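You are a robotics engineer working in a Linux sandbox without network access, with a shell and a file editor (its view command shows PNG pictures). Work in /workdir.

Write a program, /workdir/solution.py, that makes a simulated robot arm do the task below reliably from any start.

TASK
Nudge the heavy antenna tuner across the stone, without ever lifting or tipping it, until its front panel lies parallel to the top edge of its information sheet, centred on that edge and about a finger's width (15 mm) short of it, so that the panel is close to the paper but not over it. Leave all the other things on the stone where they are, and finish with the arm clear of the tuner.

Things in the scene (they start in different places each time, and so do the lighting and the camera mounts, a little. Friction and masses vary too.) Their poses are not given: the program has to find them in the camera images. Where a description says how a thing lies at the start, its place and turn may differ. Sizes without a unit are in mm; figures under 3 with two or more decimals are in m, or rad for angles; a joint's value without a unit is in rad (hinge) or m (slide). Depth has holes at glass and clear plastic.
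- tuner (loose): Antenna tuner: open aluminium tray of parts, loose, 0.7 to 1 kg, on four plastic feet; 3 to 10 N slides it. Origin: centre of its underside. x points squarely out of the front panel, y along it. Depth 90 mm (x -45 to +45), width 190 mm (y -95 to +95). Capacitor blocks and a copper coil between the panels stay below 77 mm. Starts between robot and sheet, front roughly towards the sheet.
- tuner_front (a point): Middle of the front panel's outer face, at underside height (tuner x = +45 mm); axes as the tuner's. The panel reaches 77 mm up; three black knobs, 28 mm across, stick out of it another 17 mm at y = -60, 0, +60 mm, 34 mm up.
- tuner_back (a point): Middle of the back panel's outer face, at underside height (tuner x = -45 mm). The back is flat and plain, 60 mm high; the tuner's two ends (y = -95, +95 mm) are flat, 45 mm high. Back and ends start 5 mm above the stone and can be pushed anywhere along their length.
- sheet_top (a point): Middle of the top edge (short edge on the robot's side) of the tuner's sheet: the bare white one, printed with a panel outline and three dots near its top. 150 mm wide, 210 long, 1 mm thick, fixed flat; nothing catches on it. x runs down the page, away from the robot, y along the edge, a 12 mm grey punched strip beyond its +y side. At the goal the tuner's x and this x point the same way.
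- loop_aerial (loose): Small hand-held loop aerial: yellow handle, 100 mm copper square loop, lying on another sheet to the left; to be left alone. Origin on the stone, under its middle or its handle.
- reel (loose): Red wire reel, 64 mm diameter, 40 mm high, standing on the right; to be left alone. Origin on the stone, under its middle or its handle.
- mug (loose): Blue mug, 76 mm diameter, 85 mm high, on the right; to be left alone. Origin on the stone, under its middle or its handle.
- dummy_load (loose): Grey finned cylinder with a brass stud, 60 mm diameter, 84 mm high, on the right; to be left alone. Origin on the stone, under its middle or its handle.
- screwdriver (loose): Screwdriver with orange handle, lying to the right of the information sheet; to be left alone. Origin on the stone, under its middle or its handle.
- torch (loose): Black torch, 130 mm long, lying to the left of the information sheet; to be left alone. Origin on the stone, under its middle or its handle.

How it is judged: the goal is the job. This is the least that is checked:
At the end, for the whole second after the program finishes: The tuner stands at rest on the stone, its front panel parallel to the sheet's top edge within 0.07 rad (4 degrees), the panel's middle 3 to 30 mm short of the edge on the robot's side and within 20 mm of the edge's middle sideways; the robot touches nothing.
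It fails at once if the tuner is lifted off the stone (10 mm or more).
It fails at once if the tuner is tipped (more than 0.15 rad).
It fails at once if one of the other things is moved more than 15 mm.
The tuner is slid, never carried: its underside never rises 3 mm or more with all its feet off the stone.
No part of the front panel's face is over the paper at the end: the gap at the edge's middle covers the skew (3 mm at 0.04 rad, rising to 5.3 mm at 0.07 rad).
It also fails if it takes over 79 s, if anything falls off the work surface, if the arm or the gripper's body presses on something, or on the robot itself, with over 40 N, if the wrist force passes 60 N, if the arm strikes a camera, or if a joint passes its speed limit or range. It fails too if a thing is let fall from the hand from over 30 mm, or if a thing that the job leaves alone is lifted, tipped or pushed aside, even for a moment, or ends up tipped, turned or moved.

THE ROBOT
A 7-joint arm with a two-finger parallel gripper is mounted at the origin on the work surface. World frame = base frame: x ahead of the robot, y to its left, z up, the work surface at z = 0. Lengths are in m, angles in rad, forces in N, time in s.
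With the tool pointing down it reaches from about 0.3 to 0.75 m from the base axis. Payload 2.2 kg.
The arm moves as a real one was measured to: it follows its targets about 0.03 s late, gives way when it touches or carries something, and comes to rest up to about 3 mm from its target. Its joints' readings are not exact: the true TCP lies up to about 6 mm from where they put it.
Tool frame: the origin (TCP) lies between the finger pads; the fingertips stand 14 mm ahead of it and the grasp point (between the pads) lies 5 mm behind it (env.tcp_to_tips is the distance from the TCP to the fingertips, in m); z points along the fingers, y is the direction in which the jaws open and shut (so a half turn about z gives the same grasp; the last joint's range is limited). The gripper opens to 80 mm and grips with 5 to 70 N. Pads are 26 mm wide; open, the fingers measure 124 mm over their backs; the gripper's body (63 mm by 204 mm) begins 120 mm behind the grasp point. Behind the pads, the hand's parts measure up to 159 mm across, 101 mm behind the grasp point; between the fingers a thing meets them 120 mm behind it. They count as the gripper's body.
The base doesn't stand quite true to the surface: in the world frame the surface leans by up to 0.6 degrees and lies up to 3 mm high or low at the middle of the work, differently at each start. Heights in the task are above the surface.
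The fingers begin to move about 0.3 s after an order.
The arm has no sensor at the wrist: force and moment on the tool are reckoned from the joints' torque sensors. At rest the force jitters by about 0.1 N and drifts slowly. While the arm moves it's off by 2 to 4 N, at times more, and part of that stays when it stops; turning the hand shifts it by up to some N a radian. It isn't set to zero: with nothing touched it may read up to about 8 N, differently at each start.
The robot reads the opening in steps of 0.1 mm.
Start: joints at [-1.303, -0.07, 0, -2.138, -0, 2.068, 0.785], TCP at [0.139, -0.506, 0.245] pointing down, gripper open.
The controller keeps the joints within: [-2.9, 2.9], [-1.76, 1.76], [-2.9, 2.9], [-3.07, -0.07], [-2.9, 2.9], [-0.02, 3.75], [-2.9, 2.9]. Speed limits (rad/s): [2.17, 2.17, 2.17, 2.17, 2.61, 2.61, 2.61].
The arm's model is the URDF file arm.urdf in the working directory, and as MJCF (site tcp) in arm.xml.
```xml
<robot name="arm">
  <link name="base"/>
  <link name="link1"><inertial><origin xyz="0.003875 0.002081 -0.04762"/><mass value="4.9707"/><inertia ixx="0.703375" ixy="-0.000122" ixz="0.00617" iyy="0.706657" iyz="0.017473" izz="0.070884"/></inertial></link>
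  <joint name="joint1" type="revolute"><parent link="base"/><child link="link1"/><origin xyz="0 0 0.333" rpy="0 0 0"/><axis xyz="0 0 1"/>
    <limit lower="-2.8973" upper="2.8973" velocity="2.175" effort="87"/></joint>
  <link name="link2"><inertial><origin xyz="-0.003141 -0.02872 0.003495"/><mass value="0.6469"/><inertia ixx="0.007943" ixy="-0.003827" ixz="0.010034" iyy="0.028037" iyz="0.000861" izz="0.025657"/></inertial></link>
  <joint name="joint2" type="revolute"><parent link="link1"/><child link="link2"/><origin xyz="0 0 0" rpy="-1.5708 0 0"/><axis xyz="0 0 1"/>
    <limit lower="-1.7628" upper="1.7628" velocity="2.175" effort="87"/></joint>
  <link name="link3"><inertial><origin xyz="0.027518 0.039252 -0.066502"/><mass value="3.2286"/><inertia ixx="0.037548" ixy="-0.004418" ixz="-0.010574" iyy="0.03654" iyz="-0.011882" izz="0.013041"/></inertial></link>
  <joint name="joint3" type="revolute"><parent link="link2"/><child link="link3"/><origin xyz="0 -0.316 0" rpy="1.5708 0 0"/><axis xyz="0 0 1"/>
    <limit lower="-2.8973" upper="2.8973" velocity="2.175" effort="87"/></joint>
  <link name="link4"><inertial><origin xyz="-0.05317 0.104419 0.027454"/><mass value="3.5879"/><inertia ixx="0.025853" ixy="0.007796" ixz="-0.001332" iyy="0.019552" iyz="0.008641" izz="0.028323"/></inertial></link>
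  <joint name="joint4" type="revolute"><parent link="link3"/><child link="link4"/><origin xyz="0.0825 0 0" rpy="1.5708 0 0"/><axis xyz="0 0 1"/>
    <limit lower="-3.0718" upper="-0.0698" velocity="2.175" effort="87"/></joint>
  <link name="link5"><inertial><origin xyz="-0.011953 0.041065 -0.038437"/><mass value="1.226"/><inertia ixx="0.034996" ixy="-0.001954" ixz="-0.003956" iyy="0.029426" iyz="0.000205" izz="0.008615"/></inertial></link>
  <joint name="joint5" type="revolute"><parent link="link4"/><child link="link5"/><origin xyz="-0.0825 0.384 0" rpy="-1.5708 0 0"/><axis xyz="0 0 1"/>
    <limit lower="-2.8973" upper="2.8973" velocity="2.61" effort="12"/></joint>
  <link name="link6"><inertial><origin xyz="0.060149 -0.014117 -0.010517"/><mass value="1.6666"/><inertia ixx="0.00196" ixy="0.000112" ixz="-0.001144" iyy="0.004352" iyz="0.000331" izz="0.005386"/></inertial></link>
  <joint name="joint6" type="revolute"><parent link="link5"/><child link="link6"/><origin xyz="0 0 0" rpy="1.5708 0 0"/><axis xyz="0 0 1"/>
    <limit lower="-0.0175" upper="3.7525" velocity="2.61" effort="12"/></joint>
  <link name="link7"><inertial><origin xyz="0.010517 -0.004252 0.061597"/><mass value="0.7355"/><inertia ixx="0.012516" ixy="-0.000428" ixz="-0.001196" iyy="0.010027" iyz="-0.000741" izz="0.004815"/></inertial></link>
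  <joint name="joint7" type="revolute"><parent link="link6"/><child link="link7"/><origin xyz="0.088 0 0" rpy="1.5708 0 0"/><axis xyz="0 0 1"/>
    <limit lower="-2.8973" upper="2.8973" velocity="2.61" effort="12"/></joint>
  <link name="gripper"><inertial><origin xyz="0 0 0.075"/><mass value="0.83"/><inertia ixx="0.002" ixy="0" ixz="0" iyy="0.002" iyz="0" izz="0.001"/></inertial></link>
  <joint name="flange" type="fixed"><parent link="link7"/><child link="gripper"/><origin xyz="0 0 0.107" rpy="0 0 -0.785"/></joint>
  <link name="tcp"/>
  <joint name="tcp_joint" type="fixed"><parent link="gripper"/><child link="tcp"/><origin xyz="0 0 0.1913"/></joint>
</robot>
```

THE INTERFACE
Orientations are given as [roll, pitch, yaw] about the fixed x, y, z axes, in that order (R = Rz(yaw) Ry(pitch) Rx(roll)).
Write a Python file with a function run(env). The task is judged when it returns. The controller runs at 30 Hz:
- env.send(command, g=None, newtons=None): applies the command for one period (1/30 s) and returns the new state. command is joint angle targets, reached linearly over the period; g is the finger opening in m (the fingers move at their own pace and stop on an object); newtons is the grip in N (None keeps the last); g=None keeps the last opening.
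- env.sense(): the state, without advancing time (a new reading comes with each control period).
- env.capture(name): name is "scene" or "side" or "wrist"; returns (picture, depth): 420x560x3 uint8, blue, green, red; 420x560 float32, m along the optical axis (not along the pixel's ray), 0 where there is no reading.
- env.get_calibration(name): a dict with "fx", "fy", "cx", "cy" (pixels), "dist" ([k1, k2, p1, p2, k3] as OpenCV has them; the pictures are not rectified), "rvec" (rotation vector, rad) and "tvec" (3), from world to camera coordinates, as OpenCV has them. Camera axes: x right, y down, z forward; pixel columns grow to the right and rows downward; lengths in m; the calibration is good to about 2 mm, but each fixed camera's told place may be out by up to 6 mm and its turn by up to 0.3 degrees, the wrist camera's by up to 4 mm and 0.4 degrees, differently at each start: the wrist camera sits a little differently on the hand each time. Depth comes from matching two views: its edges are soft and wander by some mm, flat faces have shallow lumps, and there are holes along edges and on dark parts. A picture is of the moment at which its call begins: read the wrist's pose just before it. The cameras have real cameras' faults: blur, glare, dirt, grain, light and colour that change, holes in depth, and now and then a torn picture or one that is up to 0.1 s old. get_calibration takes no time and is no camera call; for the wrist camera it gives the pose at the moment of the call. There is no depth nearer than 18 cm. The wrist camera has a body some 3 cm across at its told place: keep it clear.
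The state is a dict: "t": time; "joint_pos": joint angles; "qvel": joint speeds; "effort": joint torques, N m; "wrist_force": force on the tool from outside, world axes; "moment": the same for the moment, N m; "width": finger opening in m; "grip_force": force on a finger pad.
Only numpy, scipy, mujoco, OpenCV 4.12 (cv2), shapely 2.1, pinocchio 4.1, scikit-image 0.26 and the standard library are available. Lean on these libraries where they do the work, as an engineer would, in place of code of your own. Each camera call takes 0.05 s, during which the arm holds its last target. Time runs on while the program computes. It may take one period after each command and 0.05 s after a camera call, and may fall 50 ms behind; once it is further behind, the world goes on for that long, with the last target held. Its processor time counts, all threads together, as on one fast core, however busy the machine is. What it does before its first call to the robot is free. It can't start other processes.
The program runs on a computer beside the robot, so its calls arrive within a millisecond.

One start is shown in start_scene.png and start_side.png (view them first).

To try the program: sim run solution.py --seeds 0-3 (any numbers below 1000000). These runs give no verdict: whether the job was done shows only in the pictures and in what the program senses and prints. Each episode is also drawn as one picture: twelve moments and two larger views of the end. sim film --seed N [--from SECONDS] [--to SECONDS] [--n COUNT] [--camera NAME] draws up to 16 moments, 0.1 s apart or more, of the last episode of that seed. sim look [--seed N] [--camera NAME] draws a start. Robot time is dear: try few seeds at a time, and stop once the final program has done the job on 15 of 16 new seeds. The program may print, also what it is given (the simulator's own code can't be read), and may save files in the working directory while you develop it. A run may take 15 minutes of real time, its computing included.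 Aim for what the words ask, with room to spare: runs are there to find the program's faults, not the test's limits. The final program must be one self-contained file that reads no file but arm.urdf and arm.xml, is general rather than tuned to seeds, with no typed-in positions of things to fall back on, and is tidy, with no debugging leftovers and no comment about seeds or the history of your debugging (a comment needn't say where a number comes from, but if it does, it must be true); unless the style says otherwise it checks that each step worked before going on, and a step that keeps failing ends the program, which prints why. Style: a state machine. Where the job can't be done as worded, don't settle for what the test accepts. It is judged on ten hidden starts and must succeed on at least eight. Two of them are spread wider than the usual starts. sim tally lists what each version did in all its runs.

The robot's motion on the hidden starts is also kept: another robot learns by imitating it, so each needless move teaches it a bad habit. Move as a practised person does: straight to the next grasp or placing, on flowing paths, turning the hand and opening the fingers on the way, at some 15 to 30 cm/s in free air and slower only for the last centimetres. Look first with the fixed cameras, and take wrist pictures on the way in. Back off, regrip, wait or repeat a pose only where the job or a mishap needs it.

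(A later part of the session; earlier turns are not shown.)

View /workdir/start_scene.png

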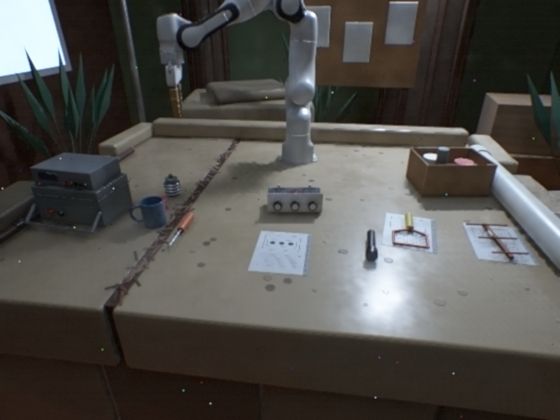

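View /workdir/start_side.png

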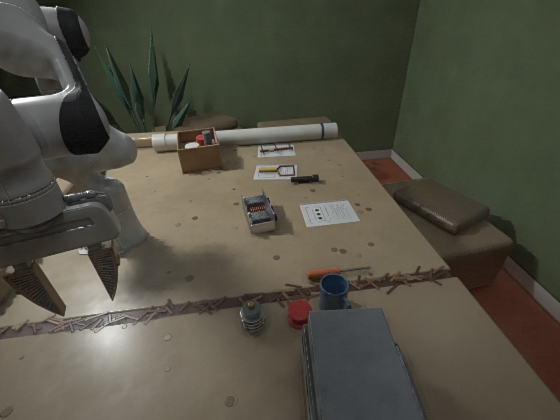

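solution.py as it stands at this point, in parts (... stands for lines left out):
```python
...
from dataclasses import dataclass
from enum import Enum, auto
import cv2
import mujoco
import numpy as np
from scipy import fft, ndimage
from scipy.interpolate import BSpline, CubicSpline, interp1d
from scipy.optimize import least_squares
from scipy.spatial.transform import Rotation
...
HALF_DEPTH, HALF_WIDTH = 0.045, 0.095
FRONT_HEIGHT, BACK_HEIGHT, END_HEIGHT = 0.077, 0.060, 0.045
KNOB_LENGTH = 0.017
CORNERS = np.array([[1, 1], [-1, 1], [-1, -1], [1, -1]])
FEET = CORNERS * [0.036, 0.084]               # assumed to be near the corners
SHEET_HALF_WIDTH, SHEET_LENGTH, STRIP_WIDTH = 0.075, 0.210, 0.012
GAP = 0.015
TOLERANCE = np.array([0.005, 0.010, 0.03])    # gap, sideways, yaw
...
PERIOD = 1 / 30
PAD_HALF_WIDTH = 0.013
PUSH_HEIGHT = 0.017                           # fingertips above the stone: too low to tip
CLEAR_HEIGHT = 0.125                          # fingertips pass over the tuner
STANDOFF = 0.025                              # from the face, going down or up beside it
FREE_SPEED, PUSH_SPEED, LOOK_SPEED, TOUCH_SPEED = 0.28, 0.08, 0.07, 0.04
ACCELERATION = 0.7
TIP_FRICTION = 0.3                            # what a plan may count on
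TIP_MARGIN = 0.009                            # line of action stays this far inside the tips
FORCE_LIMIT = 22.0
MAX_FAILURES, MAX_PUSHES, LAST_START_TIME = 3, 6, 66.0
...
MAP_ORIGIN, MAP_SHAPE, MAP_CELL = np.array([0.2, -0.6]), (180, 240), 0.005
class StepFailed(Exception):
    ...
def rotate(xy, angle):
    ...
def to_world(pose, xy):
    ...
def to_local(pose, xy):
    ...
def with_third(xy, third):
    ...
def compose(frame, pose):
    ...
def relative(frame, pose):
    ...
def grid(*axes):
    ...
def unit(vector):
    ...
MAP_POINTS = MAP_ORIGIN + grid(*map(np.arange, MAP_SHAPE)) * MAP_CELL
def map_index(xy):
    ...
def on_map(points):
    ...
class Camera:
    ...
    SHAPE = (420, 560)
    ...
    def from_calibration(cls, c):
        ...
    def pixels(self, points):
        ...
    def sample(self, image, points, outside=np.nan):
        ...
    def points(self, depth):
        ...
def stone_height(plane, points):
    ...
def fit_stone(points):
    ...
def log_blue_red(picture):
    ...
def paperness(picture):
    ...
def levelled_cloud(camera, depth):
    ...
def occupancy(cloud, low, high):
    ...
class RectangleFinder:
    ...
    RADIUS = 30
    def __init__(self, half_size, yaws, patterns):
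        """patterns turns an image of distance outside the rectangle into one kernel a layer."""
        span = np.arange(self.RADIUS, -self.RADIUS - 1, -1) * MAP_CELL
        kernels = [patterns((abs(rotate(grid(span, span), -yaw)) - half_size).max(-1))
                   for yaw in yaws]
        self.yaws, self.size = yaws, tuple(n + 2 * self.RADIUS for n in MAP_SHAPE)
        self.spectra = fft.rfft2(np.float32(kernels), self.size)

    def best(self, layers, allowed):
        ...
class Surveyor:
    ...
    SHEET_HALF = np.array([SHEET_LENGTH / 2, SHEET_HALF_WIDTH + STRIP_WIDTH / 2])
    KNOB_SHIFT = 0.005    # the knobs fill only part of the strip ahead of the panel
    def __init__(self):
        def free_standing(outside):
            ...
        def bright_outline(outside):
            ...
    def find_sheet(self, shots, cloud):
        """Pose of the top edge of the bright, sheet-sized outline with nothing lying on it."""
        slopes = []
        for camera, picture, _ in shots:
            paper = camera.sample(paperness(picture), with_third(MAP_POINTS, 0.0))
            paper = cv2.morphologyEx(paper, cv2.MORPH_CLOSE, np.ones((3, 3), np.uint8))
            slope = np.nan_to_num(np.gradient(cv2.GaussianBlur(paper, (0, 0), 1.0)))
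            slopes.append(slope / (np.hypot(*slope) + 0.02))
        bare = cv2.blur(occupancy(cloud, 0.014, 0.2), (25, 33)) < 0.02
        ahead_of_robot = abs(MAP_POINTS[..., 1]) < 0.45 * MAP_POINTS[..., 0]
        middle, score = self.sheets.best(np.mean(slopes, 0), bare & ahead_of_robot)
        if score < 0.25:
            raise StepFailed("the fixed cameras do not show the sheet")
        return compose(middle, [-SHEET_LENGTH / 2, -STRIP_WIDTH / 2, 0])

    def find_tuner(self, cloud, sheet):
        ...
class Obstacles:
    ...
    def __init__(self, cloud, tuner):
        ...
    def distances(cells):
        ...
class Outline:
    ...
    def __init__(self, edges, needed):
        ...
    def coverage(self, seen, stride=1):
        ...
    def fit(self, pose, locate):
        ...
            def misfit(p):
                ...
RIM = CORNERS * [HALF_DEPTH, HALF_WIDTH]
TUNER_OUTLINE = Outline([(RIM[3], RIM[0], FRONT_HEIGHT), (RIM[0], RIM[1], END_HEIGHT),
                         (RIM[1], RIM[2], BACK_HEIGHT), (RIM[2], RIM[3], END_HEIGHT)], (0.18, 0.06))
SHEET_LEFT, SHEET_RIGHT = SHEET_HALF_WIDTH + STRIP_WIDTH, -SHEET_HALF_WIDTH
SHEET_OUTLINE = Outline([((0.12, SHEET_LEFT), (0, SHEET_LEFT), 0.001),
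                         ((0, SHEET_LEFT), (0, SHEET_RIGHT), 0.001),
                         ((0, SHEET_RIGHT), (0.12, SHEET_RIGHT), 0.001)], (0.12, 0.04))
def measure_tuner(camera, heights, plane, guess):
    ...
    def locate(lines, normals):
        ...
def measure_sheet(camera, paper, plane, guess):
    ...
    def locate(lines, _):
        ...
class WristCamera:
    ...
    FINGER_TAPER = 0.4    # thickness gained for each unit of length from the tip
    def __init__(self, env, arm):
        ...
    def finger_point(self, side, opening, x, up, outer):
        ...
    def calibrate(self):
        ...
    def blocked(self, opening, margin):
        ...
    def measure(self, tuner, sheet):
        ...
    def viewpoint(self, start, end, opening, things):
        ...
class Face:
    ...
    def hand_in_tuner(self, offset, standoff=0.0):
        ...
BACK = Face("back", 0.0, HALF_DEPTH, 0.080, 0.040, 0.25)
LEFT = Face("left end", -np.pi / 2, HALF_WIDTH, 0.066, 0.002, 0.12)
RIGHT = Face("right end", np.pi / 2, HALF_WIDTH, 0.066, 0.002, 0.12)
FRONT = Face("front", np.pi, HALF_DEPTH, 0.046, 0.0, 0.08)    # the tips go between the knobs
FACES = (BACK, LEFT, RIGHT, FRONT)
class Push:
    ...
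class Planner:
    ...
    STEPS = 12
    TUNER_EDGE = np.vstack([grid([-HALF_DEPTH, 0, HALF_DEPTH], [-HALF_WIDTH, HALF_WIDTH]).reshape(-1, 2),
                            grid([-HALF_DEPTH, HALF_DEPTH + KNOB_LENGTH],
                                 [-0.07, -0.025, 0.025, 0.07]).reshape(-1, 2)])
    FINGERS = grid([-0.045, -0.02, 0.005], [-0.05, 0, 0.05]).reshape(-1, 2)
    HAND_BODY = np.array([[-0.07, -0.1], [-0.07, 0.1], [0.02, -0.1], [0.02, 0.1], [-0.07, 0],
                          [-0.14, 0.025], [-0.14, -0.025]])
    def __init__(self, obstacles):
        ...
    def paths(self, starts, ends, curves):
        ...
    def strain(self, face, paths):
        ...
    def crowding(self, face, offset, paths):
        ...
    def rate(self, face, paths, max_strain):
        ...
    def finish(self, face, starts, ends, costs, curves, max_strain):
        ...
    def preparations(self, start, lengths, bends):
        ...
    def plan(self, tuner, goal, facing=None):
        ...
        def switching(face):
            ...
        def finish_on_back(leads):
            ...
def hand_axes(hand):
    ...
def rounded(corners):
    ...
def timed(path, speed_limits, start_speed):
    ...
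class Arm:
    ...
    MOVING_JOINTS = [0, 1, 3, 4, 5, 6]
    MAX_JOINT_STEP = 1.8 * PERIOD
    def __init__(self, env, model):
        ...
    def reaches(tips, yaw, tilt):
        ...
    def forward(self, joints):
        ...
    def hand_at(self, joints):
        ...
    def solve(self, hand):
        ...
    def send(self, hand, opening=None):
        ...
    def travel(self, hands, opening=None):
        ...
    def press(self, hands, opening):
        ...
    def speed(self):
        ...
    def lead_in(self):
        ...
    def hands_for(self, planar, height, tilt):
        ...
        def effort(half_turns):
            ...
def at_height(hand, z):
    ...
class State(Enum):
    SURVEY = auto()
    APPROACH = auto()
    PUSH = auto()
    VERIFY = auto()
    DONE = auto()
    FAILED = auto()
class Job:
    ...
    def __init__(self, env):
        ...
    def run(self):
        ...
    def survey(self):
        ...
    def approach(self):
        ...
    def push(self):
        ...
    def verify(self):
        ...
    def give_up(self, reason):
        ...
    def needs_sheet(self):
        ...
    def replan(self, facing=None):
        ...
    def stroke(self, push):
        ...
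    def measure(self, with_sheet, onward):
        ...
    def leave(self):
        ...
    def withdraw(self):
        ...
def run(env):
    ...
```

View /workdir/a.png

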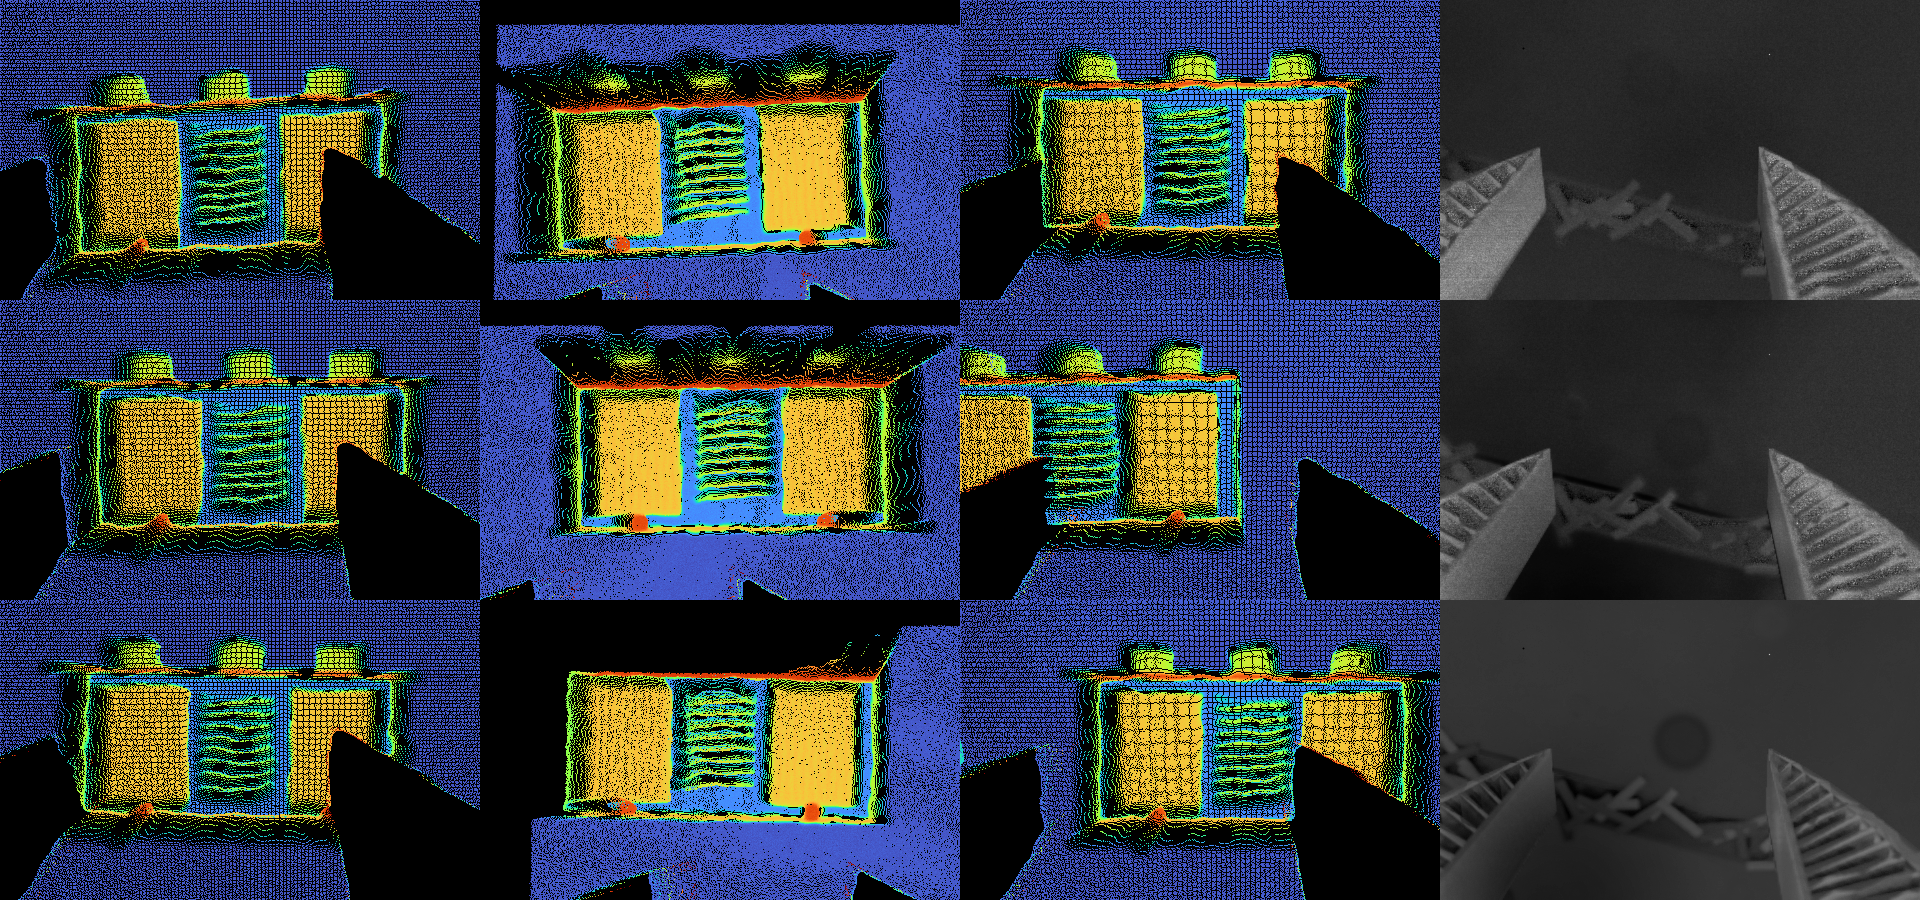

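```bash
cd /workdir; python3 - <<'E'
s=open('solution.py').read()
s=s.replace("np.arange(self.RADIUS, -self.RADIUS - 1, -1)","np.arange(-self.RADIUS, self.RADIUS + 1)")
s=s.replace("fft.rfft2(np.float32(kernels), self.size)","fft.rfft2(np.float32(kernels)[..., ::-1, ::-1], self.size)")
s=s.replace("with_third(MAP_POINTS, 0.0))","with_third(MAP_POINTS, 0.0), 0)")
s=s.replace("np.nan_to_num(np.gradient(cv2.GaussianBlur(paper, (0, 0), 1.0)))","np.array(np.gradient(cv2.GaussianBlur(paper, (0, 0), 1.0)))")
open('solution.py','w').write(s)
E
OMP_NUM_THREADS=1 OPENBLAS_NUM_THREADS=1 python3 t3.py
```

```text
0.83/0.33 0.57/-0.00 p481 [0.48   0.0795 0.1   ] [0.6394 0.1292 0.24  ] [-0.1067 -0.0104 -0.14  ] [('back', -8, 0.43, 0.0)] 0.34 0.0
0.75/0.37 0.33/-0.00 p707 [0.465 0.145 0.   ] [ 0.6066  0.0491 -0.24  ] [-0.1003  0.0595  0.24  ] [('left end', 0, 0.0, 0.0), ('back', 9, 0.35, 0.0)] 0.23 0.04
0.84/0.38 0.66/-0.00 p905 [ 0.5607 -0.0274 -0.55  ] [ 0.7059 -0.09   -0.2   ] [-0.0947  0.0325 -0.35  ] [('back', -1, 0.42, 0.0)] 0.28 0.0
0.86/0.40 0.61/-0.00 s003 [ 0.5102 -0.1435 -0.3   ] [ 0.6853 -0.1252  0.04  ] [-0.1157 -0.0113 -0.34  ] [('back', -18, 0.51, 0.0)] 0.24 0.0
0.81/0.39 0.50/-0.00 s004 [ 0.5305 -0.0178 -0.45  ] [ 0.6909 -0.035  -0.2   ] [-0.1006 -0.015  -0.25  ] [('back', -18, 0.54, 0.0)] 0.26 0.0
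0.70/0.35 0.58/-0.00 s005 [ 0.5106  0.1474 -0.5   ] [ 0.695   0.1516 -0.12  ] [-0.1226 -0.0263 -0.38  ] [('back', -26, 0.87, 0.0)] 0.23 0.0
0.83/0.37 0.65/-0.00 s006 [ 0.4902 -0.0488 -0.25  ] [ 0.6248 -0.0818 -0.04  ] [-0.0759  0.0276 -0.21  ] [('back', -1, 0.6, 0.0)] 0.23 0.0
0.81/0.35 0.38/-0.00 s007 [0.4451 0.1493 0.15  ] [ 0.6104  0.0708 -0.16  ] [-0.1157  0.0511  0.31  ] [('left end', 2, 0.36, 0.0), ('back', 8, 0.33, 0.0)] 0.24 0.04
0.77/0.32 0.65/-0.00 s008 [ 0.56 -0.03  0.  ] [0.6923 0.0073 0.16  ] [-0.0766 -0.0158 -0.16  ] [('back', -19, 0.67, 0.0)] 0.25 0.0
0.73/0.33 0.65/-0.00 s009 [ 0.5206 -0.0574  0.5   ] [ 0.6765 -0.0985  0.12  ] [-0.0898  0.0595  0.38  ] [('left end', 2, 0.36, 0.0), ('back', 8, 0.08, 0.0)] 0.24 0.04
0.81/0.39 0.46/-0.00 s010 [ 0.5451 -0.0457  0.15  ] [ 0.7154 -0.0142 -0.16  ] [-0.1031 -0.0583  0.31  ] [('back', 7, 0.74, 0.0)] 0.23 0.0
0.63/0.34 0.69/-0.00 s011 [ 0.4557  0.2276 -0.55  ] [ 0.6116  0.1191 -0.24  ] [-0.1172  0.0683 -0.31  ] [('back', -4, 0.66, 0.0)] 0.25 0.0
0.81/0.41 0.71/-0.00 s012 [ 0.5307  0.0676 -0.55  ] [ 0.7054  0.0808 -0.16  ] [-0.1103 -0.0408 -0.39  ] [('right end', -2, 0.36, 0.0), ('back', -7, 0.13, 0.0)] 0.23 0.04
0.77/0.33 0.61/-0.00 s013 [ 0.5309  0.1228 -0.6   ] [ 0.7     0.0316 -0.12  ] [-0.1189  0.0703 -0.48  ] [('back', -7, 0.52, 0.0)] 0.23 0.0
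0.66/0.35 0.57/-0.00 s014 [ 0.5053 -0.1467  0.35  ] [ 0.6583 -0.1217  0.2   ] [-0.0949  0.0059  0.15  ] [('back', 8, 0.4, 0.0)] 0.24 0.0
0.81/0.27 0.72/-0.00 s015 [ 0.5204 -0.0881 -0.4   ] [ 0.6816 -0.0659 -0.24  ] [-0.0913 -0.0599 -0.16  ] [('right end', -2, 0.36, 0.0), ('back', -6, 0.34, 0.0)] 0.24 0.04
0.82/0.40 0.53/-0.00 s016 [ 0.5601 -0.011   0.2   ] [ 0.7199  0.0574 -0.08  ] [-0.0938 -0.081   0.28  ] [('right end', 0, 0.0, 0.0), ('back', -2, 0.39, 0.0)] 0.23 0.04
0.85/0.35 0.66/-0.00 s017 [ 0.475 -0.095  0.   ] [ 0.6449 -0.0826 -0.08  ] [-0.1083 -0.0259  0.08  ] [('back', -5, 0.45, 0.0)] 0.22 0.0
0.64/0.36 0.61/-0.00 s018 [ 0.4651 -0.0393 -0.15  ] [ 0.5966 -0.0709 -0.24  ] [-0.0753 -0.0006  0.09  ] [('back', 3, 0.13, 0.0)] 0.24 0.0
0.78/0.41 0.44/-0.00 s019 [ 0.4401  0.206  -0.2   ] [ 0.5959  0.14   -0.2   ] [-0.1058  0.0337  0.    ] [('back', 8, 0.58, 0.0)] 0.21 0.0
0.85/0.40 0.52/-0.00 s020 [ 0.4855 -0.1872  0.45  ] [ 0.65  -0.116  0.   ] [-0.1045 -0.0712  0.45  ] [('back', -5, 0.76, 0.0)] 0.28 0.0
0.83/0.35 0.62/-0.00 s021 [ 0.5557  0.1976 -0.55  ] [ 0.6909  0.085  -0.2   ] [-0.0948  0.0835 -0.35  ] [('front', 0, 0.67, 0.0), ('back', 4, 0.74, 0.0)] 0.24 0.04
0.86/0.38 0.52/-0.00 s022 [0.4653 0.0683 0.35  ] [0.6308 0.0056 0.08  ] [-0.1     0.0757  0.27  ] [('left end', 2, 0.36, 0.0), ('back', 5, 0.19, 0.0)] 0.25 0.04
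data/e481079.pkl [ 0.0026 -0.0011  0.    ]
w0 [array([0.47  , 0.0853, 0.148 ]), array([0.631 , 0.1349, 0.2233])] 0.042
w1 [array([0.4703, 0.0853, 0.141 ]), None] 0.034
w5 [array([0.5778, 0.1147, 0.1011]), array([0.6319, 0.1339, 0.2214])] 0.042
contact [-0.0568 -0.0108 -0.0032]
data/e670021.pkl [-0.0019  0.0011  0.    ]
w0 [array([ 0.5237, -0.0586,  0.5104]), array([ 0.6783, -0.1043,  0.1332])] 0.042
w1 [array([ 0.5225, -0.0592,  0.5108]), None] 0.034
w5 [array([ 0.581 , -0.0489,  0.5169]), array([ 0.6787, -0.1053,  0.1338])] 0.035
contact [-0.0578 -0.0316 -0.0166]
data/e879692.pkl [-0.0011  0.0042  0.    ]
w0 [array([ 0.5123,  0.1463, -0.5178]), array([ 0.6946,  0.1451, -0.1145])] 0.037
w1 [array([ 0.5117,  0.146 , -0.526 ]), None] 0.027
w5 [array([ 0.6172,  0.1323, -0.5105]), array([ 0.6947,  0.1449, -0.1152])] 0.037
contact [-0.0559 -0.002   0.0084]
```

View /workdir/a.png

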